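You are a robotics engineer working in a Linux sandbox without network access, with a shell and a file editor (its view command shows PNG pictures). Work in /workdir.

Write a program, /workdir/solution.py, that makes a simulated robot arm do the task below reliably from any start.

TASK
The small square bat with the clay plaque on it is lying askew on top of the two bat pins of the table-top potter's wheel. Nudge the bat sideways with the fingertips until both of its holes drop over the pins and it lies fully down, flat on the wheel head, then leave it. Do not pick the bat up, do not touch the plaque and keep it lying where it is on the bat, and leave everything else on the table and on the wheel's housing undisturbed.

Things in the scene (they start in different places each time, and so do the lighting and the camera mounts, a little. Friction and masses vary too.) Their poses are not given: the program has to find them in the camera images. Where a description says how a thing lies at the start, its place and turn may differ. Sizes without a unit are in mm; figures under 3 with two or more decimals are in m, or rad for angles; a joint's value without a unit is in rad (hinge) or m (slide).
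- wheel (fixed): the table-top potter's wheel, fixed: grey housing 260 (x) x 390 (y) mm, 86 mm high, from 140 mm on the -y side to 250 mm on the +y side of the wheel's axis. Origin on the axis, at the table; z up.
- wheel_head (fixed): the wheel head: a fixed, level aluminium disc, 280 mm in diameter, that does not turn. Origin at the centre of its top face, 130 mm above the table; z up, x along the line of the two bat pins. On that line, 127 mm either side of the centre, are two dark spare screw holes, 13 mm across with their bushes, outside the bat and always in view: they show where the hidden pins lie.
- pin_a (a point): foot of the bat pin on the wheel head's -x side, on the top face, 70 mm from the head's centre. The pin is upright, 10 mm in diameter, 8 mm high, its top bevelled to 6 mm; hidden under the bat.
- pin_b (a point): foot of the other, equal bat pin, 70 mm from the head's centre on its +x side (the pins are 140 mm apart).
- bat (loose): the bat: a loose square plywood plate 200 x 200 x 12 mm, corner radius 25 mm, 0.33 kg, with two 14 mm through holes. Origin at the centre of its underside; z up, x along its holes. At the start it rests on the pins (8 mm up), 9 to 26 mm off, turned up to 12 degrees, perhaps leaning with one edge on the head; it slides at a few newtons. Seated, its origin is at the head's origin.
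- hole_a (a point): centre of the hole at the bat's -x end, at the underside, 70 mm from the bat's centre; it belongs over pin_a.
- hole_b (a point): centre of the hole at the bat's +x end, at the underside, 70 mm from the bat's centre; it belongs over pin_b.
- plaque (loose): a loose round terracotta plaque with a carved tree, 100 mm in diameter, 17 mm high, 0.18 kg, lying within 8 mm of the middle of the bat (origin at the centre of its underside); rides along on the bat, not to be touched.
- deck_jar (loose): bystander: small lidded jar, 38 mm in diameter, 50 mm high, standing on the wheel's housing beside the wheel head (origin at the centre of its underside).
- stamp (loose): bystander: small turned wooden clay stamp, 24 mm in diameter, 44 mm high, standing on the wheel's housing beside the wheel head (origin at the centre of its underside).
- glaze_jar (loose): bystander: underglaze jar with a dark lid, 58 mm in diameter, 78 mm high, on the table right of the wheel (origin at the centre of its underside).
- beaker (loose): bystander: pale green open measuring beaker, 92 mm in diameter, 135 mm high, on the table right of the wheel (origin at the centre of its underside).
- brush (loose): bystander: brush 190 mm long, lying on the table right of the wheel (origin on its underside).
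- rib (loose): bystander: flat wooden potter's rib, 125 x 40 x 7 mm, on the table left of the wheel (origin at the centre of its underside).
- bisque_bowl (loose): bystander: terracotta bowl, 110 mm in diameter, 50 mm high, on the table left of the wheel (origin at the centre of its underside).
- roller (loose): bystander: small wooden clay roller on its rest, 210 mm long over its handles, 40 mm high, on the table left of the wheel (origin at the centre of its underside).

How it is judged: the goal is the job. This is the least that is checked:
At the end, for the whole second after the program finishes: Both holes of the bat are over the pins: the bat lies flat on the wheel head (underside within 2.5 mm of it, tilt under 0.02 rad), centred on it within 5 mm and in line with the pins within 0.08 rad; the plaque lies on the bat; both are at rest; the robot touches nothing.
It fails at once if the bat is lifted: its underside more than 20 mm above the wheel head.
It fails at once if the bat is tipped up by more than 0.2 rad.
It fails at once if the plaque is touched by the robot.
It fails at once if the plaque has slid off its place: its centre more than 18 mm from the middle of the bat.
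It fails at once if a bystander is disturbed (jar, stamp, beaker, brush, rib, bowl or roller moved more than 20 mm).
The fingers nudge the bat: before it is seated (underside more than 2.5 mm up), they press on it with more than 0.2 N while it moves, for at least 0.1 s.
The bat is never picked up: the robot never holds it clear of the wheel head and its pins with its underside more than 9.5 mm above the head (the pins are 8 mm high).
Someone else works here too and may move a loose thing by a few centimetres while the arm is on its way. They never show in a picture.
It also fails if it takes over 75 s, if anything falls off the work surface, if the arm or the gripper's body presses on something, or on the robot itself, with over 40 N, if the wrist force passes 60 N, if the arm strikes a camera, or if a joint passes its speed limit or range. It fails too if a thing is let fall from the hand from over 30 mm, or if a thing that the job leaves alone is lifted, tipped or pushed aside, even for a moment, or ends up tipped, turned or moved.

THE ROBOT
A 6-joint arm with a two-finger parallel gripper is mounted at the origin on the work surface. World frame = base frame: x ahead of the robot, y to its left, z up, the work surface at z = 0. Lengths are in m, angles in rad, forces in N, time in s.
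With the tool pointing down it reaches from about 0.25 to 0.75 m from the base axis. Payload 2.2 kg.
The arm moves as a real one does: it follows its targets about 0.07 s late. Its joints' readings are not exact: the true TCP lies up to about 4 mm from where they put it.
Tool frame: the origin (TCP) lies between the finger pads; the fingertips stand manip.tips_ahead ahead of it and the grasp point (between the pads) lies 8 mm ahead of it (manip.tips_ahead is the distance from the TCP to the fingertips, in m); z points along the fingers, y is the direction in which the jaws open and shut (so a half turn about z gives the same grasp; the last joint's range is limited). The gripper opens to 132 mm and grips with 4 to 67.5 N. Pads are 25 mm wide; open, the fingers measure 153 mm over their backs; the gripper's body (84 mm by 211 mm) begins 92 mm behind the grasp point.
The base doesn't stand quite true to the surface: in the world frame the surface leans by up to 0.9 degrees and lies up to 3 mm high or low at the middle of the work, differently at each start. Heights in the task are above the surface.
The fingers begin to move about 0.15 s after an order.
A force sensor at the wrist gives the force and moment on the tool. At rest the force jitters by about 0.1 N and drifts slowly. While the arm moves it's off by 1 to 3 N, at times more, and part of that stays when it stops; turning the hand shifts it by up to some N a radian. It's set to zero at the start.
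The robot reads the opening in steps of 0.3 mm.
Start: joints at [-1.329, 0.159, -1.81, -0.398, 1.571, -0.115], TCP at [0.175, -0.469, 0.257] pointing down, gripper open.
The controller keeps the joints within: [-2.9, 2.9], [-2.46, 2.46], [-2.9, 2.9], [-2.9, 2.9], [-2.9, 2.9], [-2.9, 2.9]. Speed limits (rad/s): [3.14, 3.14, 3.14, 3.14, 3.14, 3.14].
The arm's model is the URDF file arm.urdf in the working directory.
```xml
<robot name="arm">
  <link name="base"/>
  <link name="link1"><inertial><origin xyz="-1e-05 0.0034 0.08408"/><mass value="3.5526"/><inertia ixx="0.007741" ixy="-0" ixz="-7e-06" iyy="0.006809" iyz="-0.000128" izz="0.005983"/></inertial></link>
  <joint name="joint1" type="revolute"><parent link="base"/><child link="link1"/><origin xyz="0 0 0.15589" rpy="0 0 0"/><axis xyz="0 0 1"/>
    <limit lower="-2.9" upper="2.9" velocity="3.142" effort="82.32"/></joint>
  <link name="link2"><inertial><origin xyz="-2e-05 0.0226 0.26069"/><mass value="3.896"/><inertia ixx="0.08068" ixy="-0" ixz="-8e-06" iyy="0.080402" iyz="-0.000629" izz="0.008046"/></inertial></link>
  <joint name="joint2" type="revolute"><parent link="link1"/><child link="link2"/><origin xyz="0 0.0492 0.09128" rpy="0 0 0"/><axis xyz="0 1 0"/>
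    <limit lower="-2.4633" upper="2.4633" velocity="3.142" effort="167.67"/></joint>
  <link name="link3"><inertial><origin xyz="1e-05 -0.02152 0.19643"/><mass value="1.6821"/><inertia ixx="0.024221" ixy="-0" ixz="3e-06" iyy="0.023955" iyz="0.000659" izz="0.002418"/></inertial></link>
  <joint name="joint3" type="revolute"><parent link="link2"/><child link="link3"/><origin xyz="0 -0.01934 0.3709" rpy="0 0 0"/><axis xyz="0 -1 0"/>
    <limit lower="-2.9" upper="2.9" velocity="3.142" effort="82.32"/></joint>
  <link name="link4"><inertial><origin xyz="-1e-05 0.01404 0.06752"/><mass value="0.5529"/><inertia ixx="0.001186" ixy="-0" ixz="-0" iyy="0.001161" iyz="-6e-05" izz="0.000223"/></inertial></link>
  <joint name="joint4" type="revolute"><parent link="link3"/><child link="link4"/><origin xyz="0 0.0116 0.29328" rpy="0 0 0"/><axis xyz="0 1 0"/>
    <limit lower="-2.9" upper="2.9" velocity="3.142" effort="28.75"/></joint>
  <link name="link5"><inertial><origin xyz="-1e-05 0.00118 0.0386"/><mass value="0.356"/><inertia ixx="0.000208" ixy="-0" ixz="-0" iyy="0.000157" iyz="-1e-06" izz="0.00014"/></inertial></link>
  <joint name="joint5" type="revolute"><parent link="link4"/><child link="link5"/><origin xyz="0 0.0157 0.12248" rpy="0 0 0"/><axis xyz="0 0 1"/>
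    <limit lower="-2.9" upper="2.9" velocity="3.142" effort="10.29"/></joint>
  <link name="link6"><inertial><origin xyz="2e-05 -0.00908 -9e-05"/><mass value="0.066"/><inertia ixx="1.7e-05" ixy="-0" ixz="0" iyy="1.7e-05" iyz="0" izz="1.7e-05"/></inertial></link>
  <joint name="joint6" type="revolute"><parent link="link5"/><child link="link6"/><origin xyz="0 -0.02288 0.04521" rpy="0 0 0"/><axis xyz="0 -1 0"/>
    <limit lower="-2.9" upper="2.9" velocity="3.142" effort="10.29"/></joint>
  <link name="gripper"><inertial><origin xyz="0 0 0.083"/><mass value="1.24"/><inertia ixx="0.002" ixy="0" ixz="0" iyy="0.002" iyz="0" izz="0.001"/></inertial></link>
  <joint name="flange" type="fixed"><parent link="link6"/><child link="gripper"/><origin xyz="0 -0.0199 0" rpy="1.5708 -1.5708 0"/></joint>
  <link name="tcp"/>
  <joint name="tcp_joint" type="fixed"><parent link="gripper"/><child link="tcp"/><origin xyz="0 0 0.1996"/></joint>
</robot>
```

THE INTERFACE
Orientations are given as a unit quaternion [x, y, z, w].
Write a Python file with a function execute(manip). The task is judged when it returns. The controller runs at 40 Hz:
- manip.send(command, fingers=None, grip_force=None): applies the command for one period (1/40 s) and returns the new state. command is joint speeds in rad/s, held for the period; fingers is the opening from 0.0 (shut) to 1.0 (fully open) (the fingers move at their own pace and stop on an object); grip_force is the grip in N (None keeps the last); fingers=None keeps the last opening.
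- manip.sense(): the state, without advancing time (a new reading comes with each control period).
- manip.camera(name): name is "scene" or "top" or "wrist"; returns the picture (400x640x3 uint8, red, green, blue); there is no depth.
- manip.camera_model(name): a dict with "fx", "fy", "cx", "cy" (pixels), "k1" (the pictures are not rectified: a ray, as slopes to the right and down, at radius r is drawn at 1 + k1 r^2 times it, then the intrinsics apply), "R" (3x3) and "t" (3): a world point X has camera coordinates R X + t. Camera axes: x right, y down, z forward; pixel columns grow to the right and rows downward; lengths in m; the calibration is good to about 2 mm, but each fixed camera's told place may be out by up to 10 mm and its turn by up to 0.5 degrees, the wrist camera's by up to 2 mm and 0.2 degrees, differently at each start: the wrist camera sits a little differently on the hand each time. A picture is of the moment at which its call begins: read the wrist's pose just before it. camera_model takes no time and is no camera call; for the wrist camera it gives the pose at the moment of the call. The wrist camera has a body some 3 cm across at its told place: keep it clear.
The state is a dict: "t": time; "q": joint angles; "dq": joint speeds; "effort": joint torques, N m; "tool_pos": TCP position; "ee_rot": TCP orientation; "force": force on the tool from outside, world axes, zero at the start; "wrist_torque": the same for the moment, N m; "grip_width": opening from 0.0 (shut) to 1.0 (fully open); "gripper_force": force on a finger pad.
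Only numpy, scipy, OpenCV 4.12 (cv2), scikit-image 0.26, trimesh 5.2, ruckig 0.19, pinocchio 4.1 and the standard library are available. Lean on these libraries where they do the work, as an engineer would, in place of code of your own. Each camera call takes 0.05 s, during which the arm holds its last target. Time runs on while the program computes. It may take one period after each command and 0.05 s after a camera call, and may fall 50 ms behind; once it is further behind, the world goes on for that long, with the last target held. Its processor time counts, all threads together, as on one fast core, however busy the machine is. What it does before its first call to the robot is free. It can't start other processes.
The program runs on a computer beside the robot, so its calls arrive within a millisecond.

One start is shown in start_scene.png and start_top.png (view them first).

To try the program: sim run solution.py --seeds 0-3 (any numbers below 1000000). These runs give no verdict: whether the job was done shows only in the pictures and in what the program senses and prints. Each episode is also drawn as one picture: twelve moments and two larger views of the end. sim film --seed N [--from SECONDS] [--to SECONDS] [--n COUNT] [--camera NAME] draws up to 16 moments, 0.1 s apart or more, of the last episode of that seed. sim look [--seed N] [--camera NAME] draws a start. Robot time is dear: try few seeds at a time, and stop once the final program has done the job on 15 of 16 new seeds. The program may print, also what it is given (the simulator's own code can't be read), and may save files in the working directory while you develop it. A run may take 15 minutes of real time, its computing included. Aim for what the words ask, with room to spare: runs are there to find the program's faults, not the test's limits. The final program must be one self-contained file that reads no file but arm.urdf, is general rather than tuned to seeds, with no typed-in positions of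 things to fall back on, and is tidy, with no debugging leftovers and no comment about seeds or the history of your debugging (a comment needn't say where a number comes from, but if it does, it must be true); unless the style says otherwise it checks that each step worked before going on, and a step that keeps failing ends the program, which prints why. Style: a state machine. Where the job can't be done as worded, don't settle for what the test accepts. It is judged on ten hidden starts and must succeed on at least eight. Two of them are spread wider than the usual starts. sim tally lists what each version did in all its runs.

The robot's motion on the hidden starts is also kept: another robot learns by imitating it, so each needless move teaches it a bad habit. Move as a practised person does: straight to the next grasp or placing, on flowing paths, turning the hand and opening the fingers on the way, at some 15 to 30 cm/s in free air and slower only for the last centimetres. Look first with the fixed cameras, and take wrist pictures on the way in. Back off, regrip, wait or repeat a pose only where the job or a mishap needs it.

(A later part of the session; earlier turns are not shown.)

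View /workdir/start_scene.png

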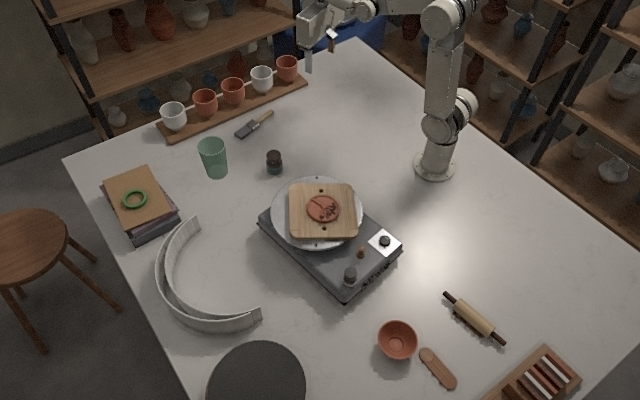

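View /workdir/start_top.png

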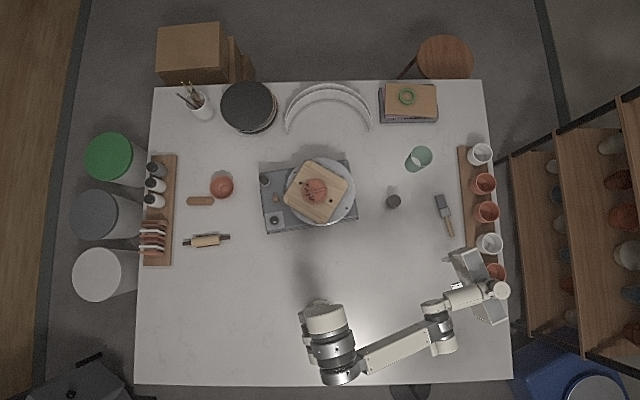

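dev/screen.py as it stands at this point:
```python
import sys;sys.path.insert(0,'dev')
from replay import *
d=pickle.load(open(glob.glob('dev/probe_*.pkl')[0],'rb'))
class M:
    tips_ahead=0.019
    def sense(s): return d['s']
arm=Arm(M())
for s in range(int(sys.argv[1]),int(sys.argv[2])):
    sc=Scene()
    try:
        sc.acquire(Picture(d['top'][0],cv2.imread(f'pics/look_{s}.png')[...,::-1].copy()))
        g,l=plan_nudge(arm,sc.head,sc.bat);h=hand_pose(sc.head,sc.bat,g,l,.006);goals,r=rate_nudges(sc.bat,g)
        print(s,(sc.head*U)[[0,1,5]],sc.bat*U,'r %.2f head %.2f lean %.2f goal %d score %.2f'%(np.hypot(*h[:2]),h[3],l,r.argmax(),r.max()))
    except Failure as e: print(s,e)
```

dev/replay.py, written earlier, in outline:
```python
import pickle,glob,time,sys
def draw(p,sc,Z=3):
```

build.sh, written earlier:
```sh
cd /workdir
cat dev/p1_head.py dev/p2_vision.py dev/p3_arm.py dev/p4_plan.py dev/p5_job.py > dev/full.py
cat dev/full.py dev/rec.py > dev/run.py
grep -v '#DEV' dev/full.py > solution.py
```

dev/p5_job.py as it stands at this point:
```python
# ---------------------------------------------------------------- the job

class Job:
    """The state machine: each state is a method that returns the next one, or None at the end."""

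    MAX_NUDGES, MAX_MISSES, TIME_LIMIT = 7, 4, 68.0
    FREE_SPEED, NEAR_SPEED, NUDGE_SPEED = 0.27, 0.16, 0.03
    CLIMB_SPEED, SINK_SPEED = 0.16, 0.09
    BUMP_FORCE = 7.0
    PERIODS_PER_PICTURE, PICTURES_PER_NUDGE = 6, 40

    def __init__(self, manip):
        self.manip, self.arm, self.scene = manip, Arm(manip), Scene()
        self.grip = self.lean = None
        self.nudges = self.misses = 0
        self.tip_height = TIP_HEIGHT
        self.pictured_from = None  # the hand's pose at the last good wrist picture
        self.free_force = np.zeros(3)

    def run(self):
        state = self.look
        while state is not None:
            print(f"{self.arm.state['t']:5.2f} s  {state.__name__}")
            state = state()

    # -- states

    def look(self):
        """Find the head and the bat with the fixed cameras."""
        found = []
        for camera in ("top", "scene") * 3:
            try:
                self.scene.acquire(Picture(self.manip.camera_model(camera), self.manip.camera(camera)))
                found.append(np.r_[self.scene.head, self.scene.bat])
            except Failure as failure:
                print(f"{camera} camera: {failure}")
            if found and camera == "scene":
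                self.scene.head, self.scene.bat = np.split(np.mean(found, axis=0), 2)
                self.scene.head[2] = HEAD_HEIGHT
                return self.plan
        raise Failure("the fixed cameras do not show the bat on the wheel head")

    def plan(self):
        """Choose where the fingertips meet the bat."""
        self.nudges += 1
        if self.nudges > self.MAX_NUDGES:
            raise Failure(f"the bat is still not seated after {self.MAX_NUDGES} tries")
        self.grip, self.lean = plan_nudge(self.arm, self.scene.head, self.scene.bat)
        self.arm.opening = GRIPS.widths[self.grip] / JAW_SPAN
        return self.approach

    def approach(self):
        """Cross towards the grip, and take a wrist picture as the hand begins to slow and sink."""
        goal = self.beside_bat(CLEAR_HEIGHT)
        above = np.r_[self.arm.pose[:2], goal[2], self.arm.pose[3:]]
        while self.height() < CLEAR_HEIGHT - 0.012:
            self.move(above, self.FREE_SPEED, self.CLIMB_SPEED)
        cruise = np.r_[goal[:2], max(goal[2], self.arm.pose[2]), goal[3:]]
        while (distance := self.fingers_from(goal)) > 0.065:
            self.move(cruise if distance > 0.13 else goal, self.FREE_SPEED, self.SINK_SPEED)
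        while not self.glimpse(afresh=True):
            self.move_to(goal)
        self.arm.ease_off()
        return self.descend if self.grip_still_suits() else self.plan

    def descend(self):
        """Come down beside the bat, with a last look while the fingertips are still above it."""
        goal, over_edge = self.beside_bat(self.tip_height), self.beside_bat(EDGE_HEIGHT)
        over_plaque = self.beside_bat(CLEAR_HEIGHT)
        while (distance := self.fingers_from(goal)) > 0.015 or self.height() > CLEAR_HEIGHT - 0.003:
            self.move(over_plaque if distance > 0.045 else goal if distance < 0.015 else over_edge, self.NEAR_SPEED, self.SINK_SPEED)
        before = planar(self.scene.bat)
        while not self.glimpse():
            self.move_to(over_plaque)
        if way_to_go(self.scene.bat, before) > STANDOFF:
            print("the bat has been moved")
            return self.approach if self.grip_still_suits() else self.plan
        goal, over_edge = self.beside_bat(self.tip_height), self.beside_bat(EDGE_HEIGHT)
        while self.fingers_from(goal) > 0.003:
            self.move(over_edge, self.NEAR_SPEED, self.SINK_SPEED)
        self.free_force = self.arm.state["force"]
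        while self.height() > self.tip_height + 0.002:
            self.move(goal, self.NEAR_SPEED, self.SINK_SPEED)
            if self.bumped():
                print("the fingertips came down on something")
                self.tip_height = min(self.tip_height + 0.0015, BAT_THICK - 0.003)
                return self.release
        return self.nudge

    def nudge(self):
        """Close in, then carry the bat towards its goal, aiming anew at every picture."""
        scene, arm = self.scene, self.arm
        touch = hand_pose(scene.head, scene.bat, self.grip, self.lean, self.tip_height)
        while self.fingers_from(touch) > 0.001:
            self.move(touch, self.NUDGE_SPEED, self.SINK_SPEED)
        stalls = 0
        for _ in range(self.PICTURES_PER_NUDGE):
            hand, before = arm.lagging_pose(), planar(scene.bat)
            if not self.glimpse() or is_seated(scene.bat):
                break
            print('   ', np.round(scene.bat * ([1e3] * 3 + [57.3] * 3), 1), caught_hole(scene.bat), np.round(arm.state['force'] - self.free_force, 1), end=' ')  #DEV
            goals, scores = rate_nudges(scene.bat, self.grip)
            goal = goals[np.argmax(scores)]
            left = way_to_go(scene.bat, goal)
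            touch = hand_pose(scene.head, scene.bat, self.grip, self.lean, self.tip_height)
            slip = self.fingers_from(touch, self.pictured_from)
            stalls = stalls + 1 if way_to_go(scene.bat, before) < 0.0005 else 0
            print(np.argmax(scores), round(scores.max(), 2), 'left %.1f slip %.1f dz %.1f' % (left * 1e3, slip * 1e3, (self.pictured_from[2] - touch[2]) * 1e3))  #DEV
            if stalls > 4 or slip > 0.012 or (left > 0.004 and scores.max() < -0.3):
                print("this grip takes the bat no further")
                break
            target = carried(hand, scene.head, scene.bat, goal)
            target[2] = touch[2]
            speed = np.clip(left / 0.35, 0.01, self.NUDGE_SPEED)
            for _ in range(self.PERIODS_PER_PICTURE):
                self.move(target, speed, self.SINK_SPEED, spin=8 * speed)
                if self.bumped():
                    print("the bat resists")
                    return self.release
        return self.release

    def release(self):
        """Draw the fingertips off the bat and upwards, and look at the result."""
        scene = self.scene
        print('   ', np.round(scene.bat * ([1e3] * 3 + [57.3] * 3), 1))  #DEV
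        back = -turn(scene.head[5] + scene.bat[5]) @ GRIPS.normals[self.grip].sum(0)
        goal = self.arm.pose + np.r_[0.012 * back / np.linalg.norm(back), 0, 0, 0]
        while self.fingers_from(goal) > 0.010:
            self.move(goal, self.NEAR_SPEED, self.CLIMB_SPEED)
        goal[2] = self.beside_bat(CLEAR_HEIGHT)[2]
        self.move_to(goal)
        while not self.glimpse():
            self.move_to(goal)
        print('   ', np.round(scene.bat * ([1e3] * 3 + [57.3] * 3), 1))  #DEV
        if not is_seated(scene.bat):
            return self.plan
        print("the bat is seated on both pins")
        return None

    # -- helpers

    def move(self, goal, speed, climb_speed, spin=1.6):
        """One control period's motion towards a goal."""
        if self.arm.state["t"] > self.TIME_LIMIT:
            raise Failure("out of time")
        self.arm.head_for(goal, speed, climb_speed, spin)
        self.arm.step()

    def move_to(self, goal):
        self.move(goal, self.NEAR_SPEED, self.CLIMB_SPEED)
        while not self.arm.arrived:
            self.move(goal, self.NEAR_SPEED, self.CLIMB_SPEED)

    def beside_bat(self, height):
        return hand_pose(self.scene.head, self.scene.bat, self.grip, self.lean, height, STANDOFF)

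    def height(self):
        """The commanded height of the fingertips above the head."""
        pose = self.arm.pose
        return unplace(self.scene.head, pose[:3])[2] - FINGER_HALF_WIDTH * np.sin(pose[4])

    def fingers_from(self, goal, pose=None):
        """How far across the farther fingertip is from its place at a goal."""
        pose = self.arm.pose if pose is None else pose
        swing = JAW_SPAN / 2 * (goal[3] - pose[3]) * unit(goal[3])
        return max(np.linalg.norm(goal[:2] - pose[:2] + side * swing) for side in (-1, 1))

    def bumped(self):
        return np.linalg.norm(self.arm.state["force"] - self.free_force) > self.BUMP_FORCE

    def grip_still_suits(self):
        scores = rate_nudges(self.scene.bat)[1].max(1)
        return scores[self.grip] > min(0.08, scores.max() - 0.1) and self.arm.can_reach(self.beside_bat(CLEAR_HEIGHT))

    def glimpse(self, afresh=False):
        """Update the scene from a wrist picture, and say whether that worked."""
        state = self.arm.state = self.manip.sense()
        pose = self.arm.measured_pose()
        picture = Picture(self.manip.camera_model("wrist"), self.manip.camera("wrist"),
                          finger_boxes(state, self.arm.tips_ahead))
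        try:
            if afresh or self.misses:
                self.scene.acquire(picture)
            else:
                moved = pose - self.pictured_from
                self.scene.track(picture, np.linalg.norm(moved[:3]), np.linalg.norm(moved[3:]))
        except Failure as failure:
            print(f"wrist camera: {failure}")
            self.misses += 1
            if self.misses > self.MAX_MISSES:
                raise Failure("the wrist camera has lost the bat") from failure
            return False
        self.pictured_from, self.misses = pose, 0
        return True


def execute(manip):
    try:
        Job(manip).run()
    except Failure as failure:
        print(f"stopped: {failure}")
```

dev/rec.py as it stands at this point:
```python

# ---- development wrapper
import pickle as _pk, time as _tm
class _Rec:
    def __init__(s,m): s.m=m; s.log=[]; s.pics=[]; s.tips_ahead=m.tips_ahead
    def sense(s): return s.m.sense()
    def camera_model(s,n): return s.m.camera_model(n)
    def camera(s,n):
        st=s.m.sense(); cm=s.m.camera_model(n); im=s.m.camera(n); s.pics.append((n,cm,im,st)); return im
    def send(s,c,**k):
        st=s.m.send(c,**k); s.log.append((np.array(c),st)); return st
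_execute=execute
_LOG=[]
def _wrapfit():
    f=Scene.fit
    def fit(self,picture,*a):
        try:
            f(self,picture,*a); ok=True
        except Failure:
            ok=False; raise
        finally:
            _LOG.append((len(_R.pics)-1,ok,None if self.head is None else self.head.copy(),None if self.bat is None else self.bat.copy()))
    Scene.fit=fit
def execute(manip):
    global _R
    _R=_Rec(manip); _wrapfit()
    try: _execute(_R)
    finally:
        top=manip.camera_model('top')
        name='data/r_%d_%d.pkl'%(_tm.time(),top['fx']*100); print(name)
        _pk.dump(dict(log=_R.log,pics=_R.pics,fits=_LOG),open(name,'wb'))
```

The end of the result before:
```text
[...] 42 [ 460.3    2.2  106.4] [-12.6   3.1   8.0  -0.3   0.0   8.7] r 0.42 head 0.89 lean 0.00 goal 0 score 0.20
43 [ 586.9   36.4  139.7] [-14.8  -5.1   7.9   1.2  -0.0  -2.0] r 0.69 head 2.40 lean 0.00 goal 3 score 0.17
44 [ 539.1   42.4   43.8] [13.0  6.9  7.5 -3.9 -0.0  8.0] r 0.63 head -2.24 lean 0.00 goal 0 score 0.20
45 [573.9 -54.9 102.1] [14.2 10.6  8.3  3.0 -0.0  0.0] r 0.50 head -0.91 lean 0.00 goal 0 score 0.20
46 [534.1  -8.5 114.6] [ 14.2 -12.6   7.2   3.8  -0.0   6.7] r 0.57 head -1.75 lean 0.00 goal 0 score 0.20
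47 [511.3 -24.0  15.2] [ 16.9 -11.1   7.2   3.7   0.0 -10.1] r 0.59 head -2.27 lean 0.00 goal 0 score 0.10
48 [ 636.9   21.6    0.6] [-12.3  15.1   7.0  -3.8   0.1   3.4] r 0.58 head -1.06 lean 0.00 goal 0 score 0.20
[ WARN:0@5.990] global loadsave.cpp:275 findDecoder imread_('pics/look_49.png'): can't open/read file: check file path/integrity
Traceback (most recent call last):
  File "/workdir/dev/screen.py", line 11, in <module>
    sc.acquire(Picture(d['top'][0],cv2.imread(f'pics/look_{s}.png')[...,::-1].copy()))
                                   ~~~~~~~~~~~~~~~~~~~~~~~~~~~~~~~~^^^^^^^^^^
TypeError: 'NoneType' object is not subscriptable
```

```bash
cd /workdir; sim look --seed 49 --camera top; python3 - <<'E'
s=open('dev/p5_job.py').read()
s=s.replace('''                self.scene.head, self.scene.bat = np.split(np.mean(found, axis=0), 2)
                self.scene.head[2] = HEAD_HEIGHT
''','''                # From afar the task's heights are better known than the measured ones.
                head, bat = np.split(np.mean(found, axis=0), 2)
                head[2:5] = HEAD_HEIGHT, 0, 0
                self.scene.head, self.scene.bat = head, resting_pose(*planar(bat))
''')
open('dev/p5_job.py','w').write(s)
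E
sh dev/build.sh; sim run dev/run.py --seeds 16,41,47,21 || sim run dev/run.py --seeds 16
```

```text
picture: /workdir/pics/look_49.png
seed 16: ran (6.99 s, 0.07 s of it while the program computed)
  peaks (forces smoothed over 0.04 s; joint_speed as a share of its limit): {'wrist_N': 3.16, 'joint_speed': 0.23}
  printed:
     0.00 s  look
     0.00 s  plan
     0.00 s  approach
     2.22 s  descend
     3.34 s  nudge
        [ 9.4 10.9  7.4 -4.  -0.   4.7] None [-0.8 -1.3  0.3] 0 0.2 left 19.0 slip 2.2 dz 1.2
        [ 9.4 10.6  7.4 -4.  -0.   4.5] None [-1.2 -1.6  1.1] 0 0.2 left 18.5 slip 1.2 dz 1.1
        [ 8.9  8.4  7.6 -4.1 -0.   4.1] None [-2.9 -0.2  1. ] 0 0.2 left 16.0 slip 2.5 dz 1.0
        [ 6.2  5.5  8.1 -4.1  0.3  3.1] None [-2.7 -0.3  2.2] 0 0.2 left 11.2 slip 2.6 dz 1.3
        [ 2.9  3.1  7.6 -3.3 -0.5  1.9] None [-1.1 -1.5  0.4] 0 0.2 left 6.1 slip 2.2 dz 1.3
     4.64 s  release
        [ 0.2 -0.4  1.   0.2  0.1  0.2]
        [ 0.  -0.6  0.9  0.3 -0.1  0.3]
    the bat is seated on both pins
    data/r_1799218879_30165.pkl
seed 41: ran (9.15 s)
  peaks (forces smoothed over 0.04 s; joint_speed as a share of its limit): {'wrist_N': 3.18, 'joint_speed': 0.29}
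  printed:
     0.00 s  look
     0.00 s  plan
     0.00 s  approach
     3.40 s  descend
     4.58 s  nudge
        [12.4  4.5  7.8 -4.1 -0.   8.2] None [ 0.3 -0.7  1. ] 6 0.17 left 18.6 slip 3.9 dz -0.2
        [11.8  3.9  7.9 -3.3 -0.   8.3] None [0.7 0.2 1.5] 6 0.17 left 17.8 slip 2.2 dz 0.5
        [ 9.   2.2  8.  -3.5 -0.   7.1] None [0.7 1.9 1.4] 6 0.16 left 13.8 slip 2.0 dz 0.6
        [ 6.   0.4  8.2 -3.6 -0.   5.7] None [0.3 0.8 2. ] 7 0.16 left 9.2 slip 2.1 dz 0.6
        [ 3.8 -0.8  8.4 -3.6 -0.1  4.2] None [0.4 1.3 0. ] 7 0.13 left 5.7 slip 1.9 dz 1.2
        [ 0.4 -2.6  5.9  0.2  2.5  2.3] 1 [0.7 0.1 0.5] 0 0.2 left 5.4 slip 5.7 dz 1.5
        [-0.  -2.7  5.8 -0.2  2.7  2.4] 1 [0.6 0.2 0.3] 0 0.2 left 5.6 slip 4.3 dz 1.7
        [-0.  -2.8  5.8 -0.1  2.6  2.3] 1 [ 0.3 -0.2  0.5] 0 0.2 left 5.7 slip 5.3 dz 3.0
        [-0.4 -2.9  5.9 -0.   2.6  2.2] 1 [1.  1.2 1.6] 0 0.2 left 5.6 slip 6.4 dz 2.8
        [-1.1 -1.1  3.6  0.2  1.4  0.7] 1 [1.  0.2 0.2] 0 0.2 left 1.9 slip 6.3 dz 1.6
     6.80 s  release
        [-1.2 -0.2  1.5  0.2  0.3  0.2]
        [-1.  -0.1  1.9 -0.   0.5  0.1]
    the bat is seated on both pins
    data/r_1799218886_30165.pkl
seed 47: ran (7.94 s, 0.09 s of it while the program computed)
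  peaks (forces smoothed over 0.04 s; joint_speed as a share of its limit): {'wrist_N': 3.11, 'joint_speed': 0.27}
  printed:
     0.00 s  look
     0.00 s  plan
     0.00 s  approach
     2.89 s  descend
     4.12 s  nudge
        [ 13.7 -12.1   7.2   3.9   0.    6.8] None [-0.1  0.2 -0.4] 0 0.2 left 24.8 slip 3.5 dz -0.6
        [ 13.  -12.2   7.2   3.9  -0.    6.9] None [-0.9  1.4 -1.5] 0 0.2 left 24.7 slip 1.4 dz -0.1
        [ 10.7 -12.2   7.2   3.8   0.    6.3] None [ 0.4  1.4 -0.6] 0 0.2 left 22.8 slip 1.9 dz 1.1
        [ 7.5 -9.5  7.3  3.8 -0.   4.8] None [ 0.2  1.4 -0.7] 0 0.2 left 17.2 slip 1.9 dz 1.5
        [ 4.8 -6.4  7.2  3.4  0.3  3.2] None [ 0.8  1.5 -0.5] 0 0.2 left 11.4 slip 2.0 dz 1.9
        [ 1.  -3.2  4.4  0.1  2.6  2.5] 1 [1.3 2.5 0.8] 0 0.15 left 6.3 slip 3.9 dz 1.1
     5.62 s  release
        [ 0.5  0.4 -0.1  0.2  0.1  0.5]
        [ 0.   1.2 -0.3  0.4  0.3  0.3]
    the bat is seated on both pins
    data/r_1799218887_30165.pkl
seed 21: ran (11.37 s, 0.12 s of it while the program computed)
  peaks (forces smoothed over 0.04 s; joint_speed as a share of its limit): {'wrist_N': 4.69, 'joint_speed': 0.59}
  printed:
     0.00 s  look
     0.00 s  plan
     0.00 s  approach
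     2.52 s  plan
     2.52 s  approach
     3.33 s  plan
     3.33 s  approach
     4.12 s  descend
     5.28 s  nudge
        [-17.7  -6.4   7.6   4.2   0.1   4.2] None [-0.8  1.1 -0.7] 0 0.2 left 21.0 slip 2.5 dz -0.2
        [-15.8  -6.4   7.6   4.1   0.1   3.9] None [-1.  -0.2 -1.5] 0 0.2 left 19.2 slip 1.5 dz 0.6
        [-14.2  -3.9   7.8   3.9   0.1   3.3] None [-1.1 -1.5 -0.8] 0 0.2 left 16.2 slip 1.4 dz 1.0
        [-10.3  -2.    8.    3.7   0.1   2.5] None [-1.8 -0.2  0.6] 0 0.2 left 11.4 slip 1.4 dz 1.4
        [-6.4 -1.1  8.2  3.5  0.   1.6] None [-2.3 -0.5  0.4] 0 0.2 left 7.1 slip 1.4 dz 1.3
        [ 1.  -7.2  5.7 10.2 -0.7 -0.2] None [-0.5  0.7 -0.5] 0 -0.93 left 7.5 slip 8.0 dz 1.5
    this grip takes the bat no further
     6.50 s  release
        [ 1.  -7.2  5.7 10.2 -0.7 -0.2]
        [ 1.1 -0.9  1.9  1.8 -0.3 -0.3]
     7.55 s  plan
     7.55 s  approach
     7.60 s  descend
     8.78 s  nudge
     9.00 s  release
        [ 2.5  0.7  0.9 -0.4  1.   0.2]
        [ 3.5  0.7  1.4 -0.4  0.9  0.2]
    the bat is seated on both pins
    data/r_1799218886_30165.pkl
seed 16 drawn, picture: /workdir/pics/film_22_16.png
seed 21 drawn, picture: /workdir/pics/film_22_21.png
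seed 41 drawn, picture: /workdir/pics/film_22_41.png
seed 47 drawn, picture: /workdir/pics/film_22_47.png
4 run
```

```bash
cd /workdir; sed -i "s/name='data\/r_%d_%d.pkl'%(_tm.time(),top\['fx'\]\*100)/name='data\/r_%d_%d.pkl'%(_tm.time(),abs(top['t'][0])*1e5)/" dev/rec.py; for a in 8879 8887; do python3 dev/replay.py $a | head -4|cut -c1-150; done;  python3 dev/replay.py 8886 2 3 11 | cut -c1-170; python3 dev/screen.py 49 50
```

View /workdir/pics/film_22_21.png

```text
 0 top 0.00 tipz 107.7 [523.9 -61.3 129.9  -0.0  -0.0 120.4] [ 9.4 11.4  7.2 -3.9 -0.0  4.4] n 132 139 med 0.15 0.25 [-0.0 -0.0  0.0] 133ms
 1 sce 0.12 tipz 116.2 [530.0 -42.3 121.4   0.4  -0.3 120.3] [ 8.5 12.4  7.4 -4.2 -0.1  3.5] n 121 132 med 0.48 0.18 [-0.1  0.2 -0.1] 44ms
 2 wri 2.22 tipz 102.4 [526.3 -53.5 130.9  -0.3   0.2 120.2] [ 8.5 10.7  7.3 -4.0  0.0  4.7] n 94 64 med 0.09 0.30 [ 0.1  0.1 -0.0] 48ms
 3 wri 2.72 tipz 62.1 [527.1 -54.5 131.4  -0.3   0.3 120.2] [ 9.3 10.8  7.4 -4.0 -0.0  4.8] n 91 59 med 0.11 0.23 [ 0.1  0.2  0.0] 26ms
 0 top 0.00 tipz 106.9 [524.7  15.8 130.7   0.1  -0.0 113.4] [ 13.9 -13.0   7.1   3.8  -0.0   6.7] n 132 137 med 0.22 0.12 [-0.0  0.0  0.0] 134ms
 1 sce 0.14 tipz 110.7 [521.9   2.8 126.9   0.0  -0.1 113.7] [ 13.1 -12.6   7.1   3.7  -0.0   6.9] n 132 132 med 0.34 0.40 [-0.2  0.0  0.1] 47ms
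 2 wri 2.89 tipz 111.0 [ 516.0    4.7  124.5    0.0    0.3  113.4] [ 13.7 -10.9   7.3   3.9  -0.0   7.0] n 130 79 med 0.27 0.31 [ 0.0  0.1 -0.1] 49ms
 3 wri 3.49 tipz 62.5 [ 515.3    2.8  123.9    0.0    0.4  113.5] [ 13.5 -12.1   7.2   3.9   0.0   6.8] n 100 60 med 0.21 0.23 [ 0.1 -0.0 -0.1] 28ms
 0 top 0.00 tipz 107.3 [544.3 127.9 130.3   0.0  -0.1  27.8] [-16.7  -6.9   7.5   4.1  -0.0   4.2] n 132 136 med 0.06 0.16 [-0.0  0.0 -0.0] 230ms
 1 sce 0.17 tipz 110.6 [534.0 117.7 127.0  -0.0  -0.0  28.0] [-18.9  -8.0   7.5   4.2   0.1   4.0] n 132 108 med 0.11 0.26 [ 0.0 -0.0 -0.0] 41ms
 2 wri 2.52 tipz 105.3 [ 523.9  103.6  130.2    0.0    0.1   27.4] [-0.7  0.7  7.5  3.7 -0.5  4.7] n 75 42 med 0.11 0.95 [-0.1] 45ms
 3 wri 3.33 tipz 95.9 [520.7 106.9 130.0  -0.0   0.1  27.3] [ 0.3 -4.4  6.7  3.5  0.8  4.9] n 100 31 med 0.11 0.88 [ 0.0] 49ms
 4 wri 4.12 tipz 60.3 [519.8 109.7 130.3  -0.1   0.2  27.2] [-0.2 -7.1  6.3  3.6  1.0  5.1] n 91 24 med 0.13 1.10 [ 0.1] 38ms
 5 wri 4.62 tipz 56.5 [520.9 112.5 129.9  -0.2   0.3  27.1] [-2.2 -8.5  6.7  3.8  0.6  5.1] n 84 30 med 0.10 0.78 [ 0.1] 23ms
 6 wri 5.50 tipz 6.0 [520.6 112.7 130.0  -0.2   0.4  27.1] [-2.0 -8.4  6.9  4.0  0.6  5.1] n 71 17 med 0.10 0.62 [ 0.1] 22ms
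7 the bat and the head do not fit the picture
 7 wri 5.70 tipz 7.0 [520.6 112.7 130.0  -0.2   0.4  27.1] [-2.0 -8.4  6.9  4.0  0.6  5.1] n 71 16 med 0.08 1.01 [ 0.1] 23ms
8 the bat and the head do not fit the picture
 8 wri 5.90 tipz 7.3 [520.6 112.7 130.0  -0.2   0.4  27.1] [-2.0 -8.4  6.9  4.0  0.6  5.1] n 71 18 med 0.08 1.35 [ 0.1] 24ms
9 the bat and the head do not fit the picture
 9 wri 6.10 tipz 7.7 [520.6 112.7 130.0  -0.2   0.4  27.1] [-2.0 -8.4  6.9  4.0  0.6  5.1] n 71 20 med 0.08 1.27 [ 0.1] 23ms
10 the bat and the head do not fit the picture
10 wri 6.30 tipz 7.4 [520.6 112.7 130.0  -0.2   0.4  27.1] [-2.0 -8.4  6.9  4.0  0.6  5.1] n 39 21 med 0.12 0.91 [ 0.0] 23ms
11 the bat and the head do not fit the picture
11 wri 6.50 tipz 7.0 [520.6 112.7 130.0  -0.2   0.4  27.1] [-2.0 -8.4  6.9  4.0  0.6  5.1] n 33 17 med 0.23 1.82 [ 0.0 -0.2] 30ms
12 wri 7.55 tipz 64.9 [518.9 113.8 125.2  -0.0   0.6  26.9] [11.2 -7.4  7.0  6.2 -0.0  1.2] n 64 39 med 0.41 0.50 [-0.1 -0.2 -4.5] 30ms
13 wri 7.60 tipz 66.0 [ 518.5  113.7  124.2    0.0    0.6   26.8] [17.9 -6.9  7.3  4.2 -0.0  0.5] n 75 41 med 0.23 0.71 [-0.2 -0.2 -0.1] 29ms
14 wri 7.88 tipz 64.0 [518.3 114.1 123.7  -0.1   0.5  26.8] [17.7 -7.3  7.3  4.1 -0.0  0.5] n 77 40 med 0.24 0.66 [-0.2 -0.1  0.0] 29ms
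15 wri 9.00 tipz 10.0 [519.2 114.1 123.2  -0.3   0.5  26.9] [17.1 -7.4  7.4  4.0  0.2  0.4] n 67 24 med 0.42 0.68 [ 0.1 -0.3  0.2] 28ms
16 wri 10.03 tipz 64.6 [517.2 113.9 123.3  -0.4   0.4  26.9] [20.2 -7.5  7.4  4.2  0.1  0.6] n 80 39 med 0.22 0.70 [ 0.0 -0.2  0.1] 28ms
49 [ 636.9   21.6    0.6] [-12.3  15.1   7.0  -3.8   0.1   3.4] r 0.58 head -1.06 lean 0.00 goal 0 score 0.20
```

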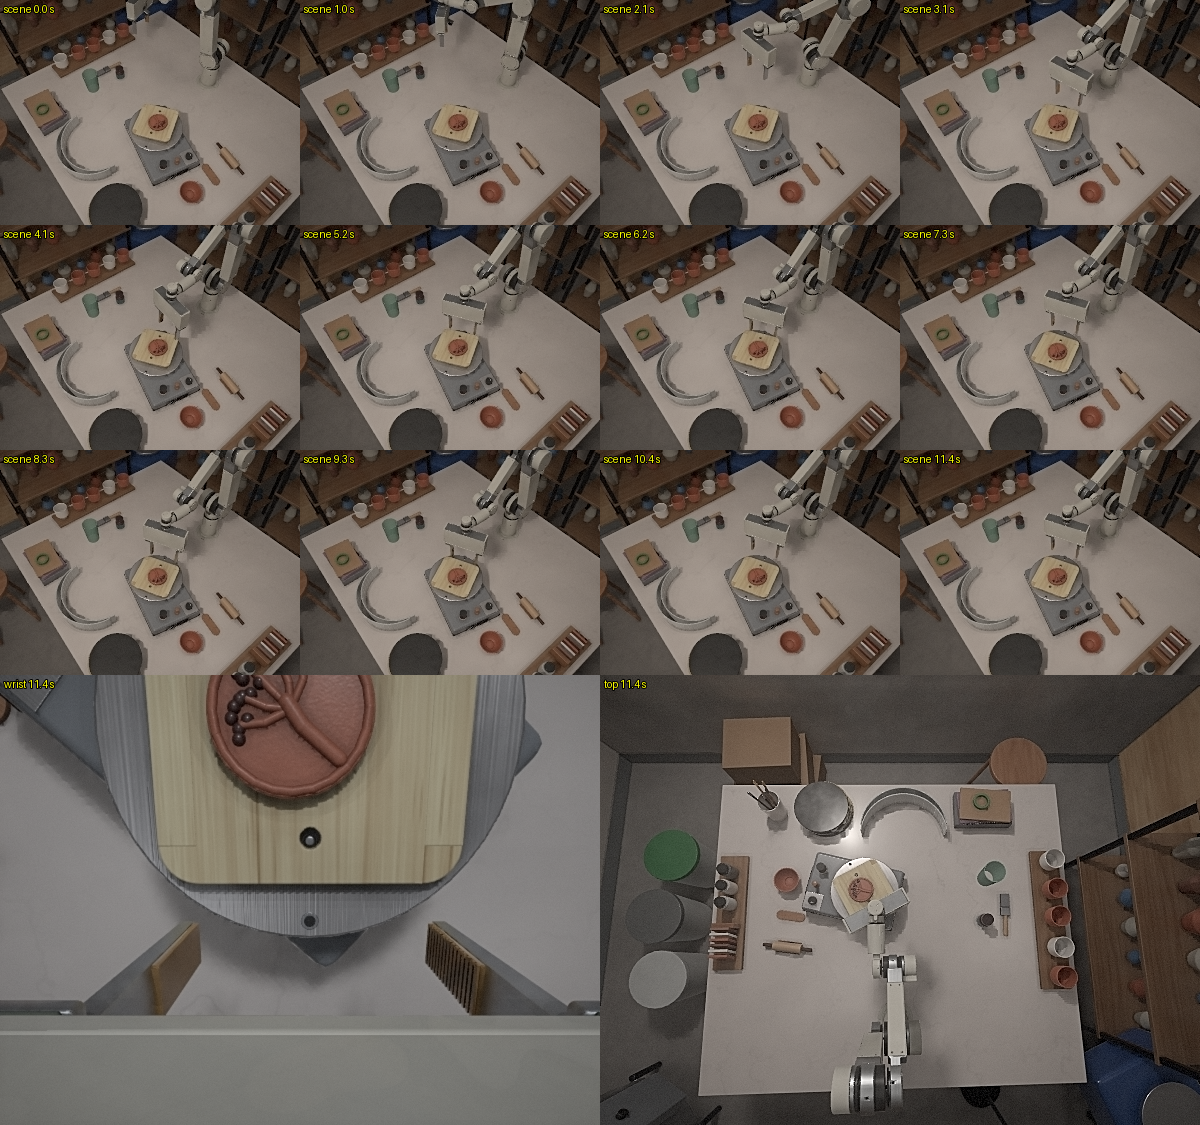

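View /workdir/z.png

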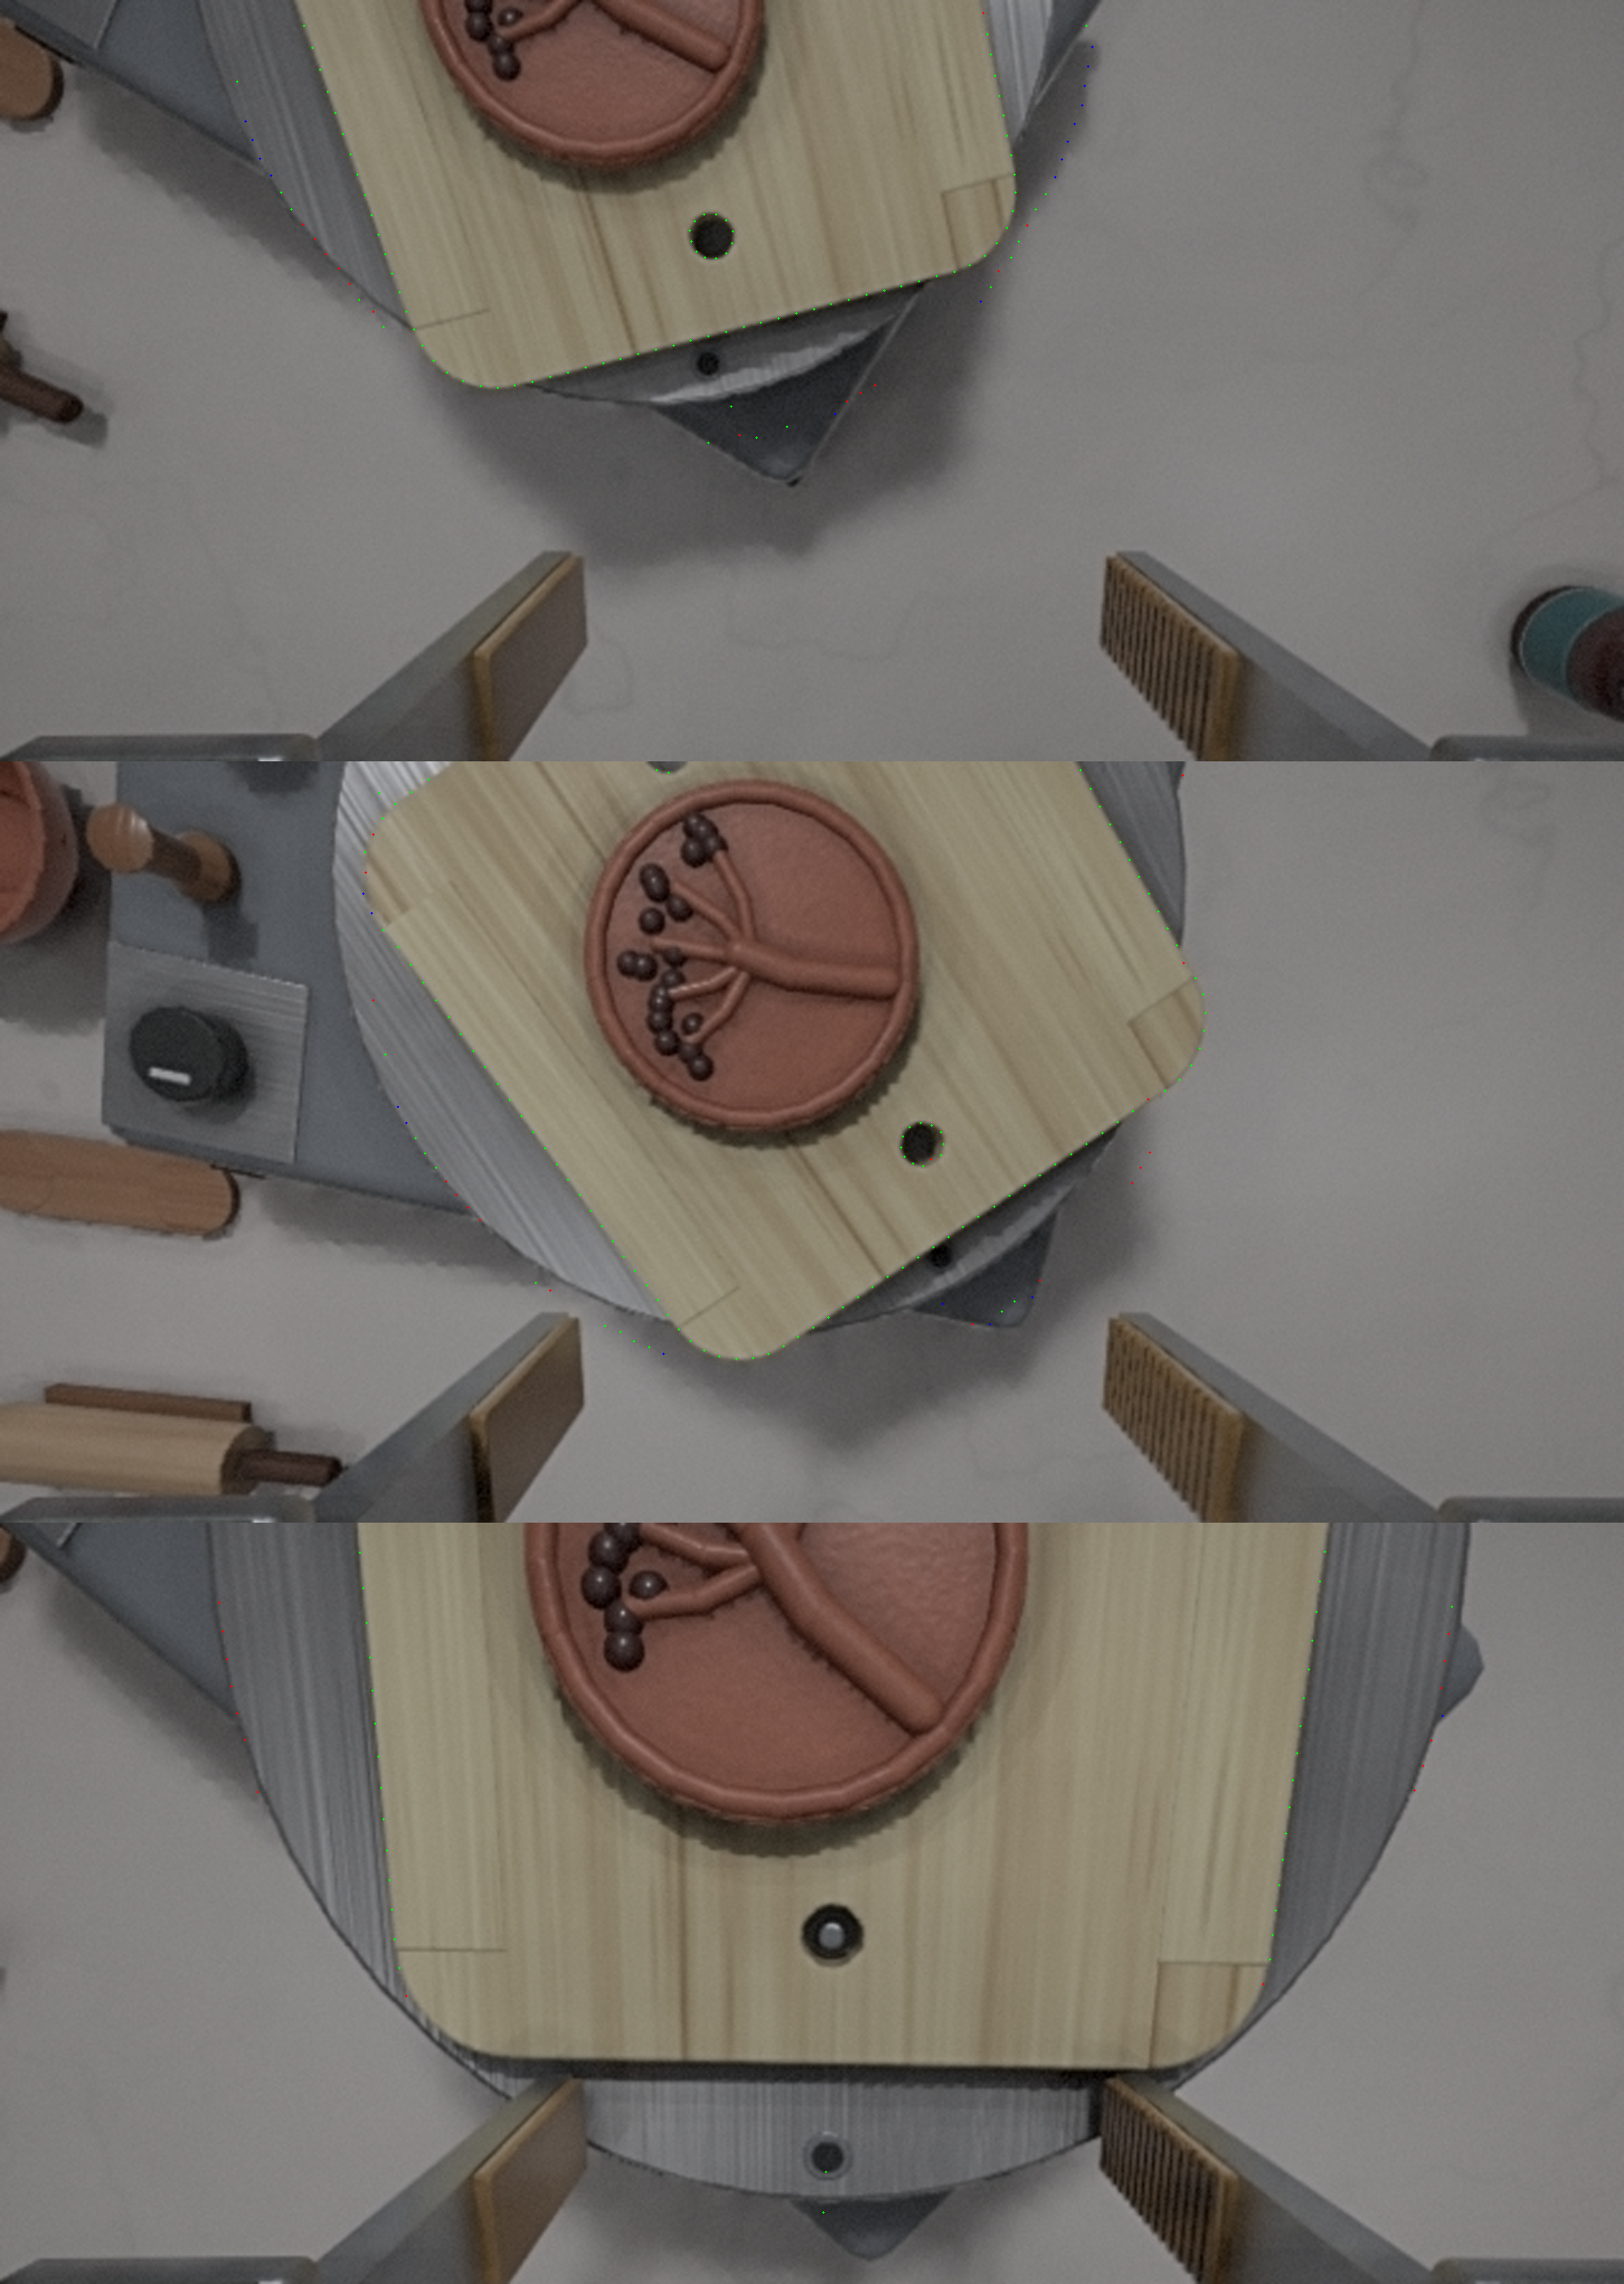

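```bash
cd /workdir; cat > dev/t5.py <<'E'
import sys;sys.path.insert(0,'dev')
from replay import *
d=pickle.load(open(glob.glob('data/r_*8886*')[0],'rb'))
for k,ok,h,b in d['fits']: print(k,ok,h*U,b*U)
sc=Scene();_,_,sc.head,sc.bat=d['fits'][10];sc.head_covariance=np.diag([5e-4]*3+[2e-3]*3)**2
n,m,im,s=d['pics'][11];p=Picture(m,im,finger_boxes(s,.019));h,b,c=sc.head,sc.bat,sc.head_covariance;o=[]
for r in [(16,),(16,5,2)]:
    try: sc.fit(p,h,b,c,r)
    except Failure as e: print(e)
    print(sc.bat*U);o.append(draw(p,sc))
cv2.imwrite('z.png',np.vstack(o))
E
python3 dev/t5.py
```

View /workdir/z.png

```text
0 True [544.3 127.9 130.3   0.0  -0.1  27.8] [-16.7  -6.9   7.5   4.1  -0.0   4.2]
1 True [534.0 117.7 127.0  -0.0  -0.0  28.0] [-18.9  -8.0   7.5   4.2   0.1   4.0]
2 True [ 524.0  103.4  130.4    0.0    0.1   27.4] [-0.7  1.0  7.4  3.4 -0.6  4.7]
3 True [535.7 115.4 128.6  -0.3   0.4  27.8] [-17.1  -5.0   7.8   3.5   0.1   4.5]
4 True [535.2 115.6 128.5  -0.3   0.5  27.9] [-16.8  -5.1   7.9   3.5   0.1   4.4]
5 True [535.2 116.8 128.4  -0.4   0.6  27.9] [-17.1  -5.4   7.8   3.6   0.1   4.4]
6 True [535.3 118.2 129.0  -0.5   0.7  28.0] [-17.7  -6.4   7.6   4.2   0.1   4.2]
7 True [535.4 118.2 129.0  -0.6   0.7  28.1] [-15.8  -6.4   7.6   4.1   0.1   3.9]
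8 True [536.0 118.4 128.9  -0.6   0.8  28.1] [-14.2  -3.9   7.8   3.9   0.1   3.3]
9 True [535.7 118.0 128.9  -0.6   0.8  28.1] [-10.3  -2.0   8.0   3.7   0.1   2.5]
10 True [535.4 117.8 128.7  -0.6   0.8  28.2] [-6.4 -1.1  8.2  3.5  0.0  1.6]
11 True [535.1 117.6 128.1  -0.6   0.9  28.1] [ 1.0 -7.2  5.7 10.2 -0.7 -0.2]
12 True [535.1 117.2 127.4  -0.6   0.8  28.1] [ 1.1 -0.9  1.9  1.8 -0.3 -0.3]
13 True [534.7 116.4 127.6   0.1  -0.0  27.9] [ 1.9  0.8  1.5 -0.7  0.7  0.1]
14 True [534.6 116.3 127.6   0.2  -0.1  27.9] [ 2.0  0.6  1.5 -0.4  0.7  0.1]
15 True [534.1 116.3 128.2   0.2  -0.1  27.9] [ 2.5  0.7  0.9 -0.4  1.0  0.2]
16 True [534.6 116.1 127.7   0.3  -0.1  27.9] [ 3.5  0.7  1.4 -0.4  0.9  0.2]
the bat and the head do not fit the picture
[-6.4 -1.1  8.2  3.5  0.0  1.6]
[ 1.4 -7.9  6.3 11.3 -0.1 -0.3]
```

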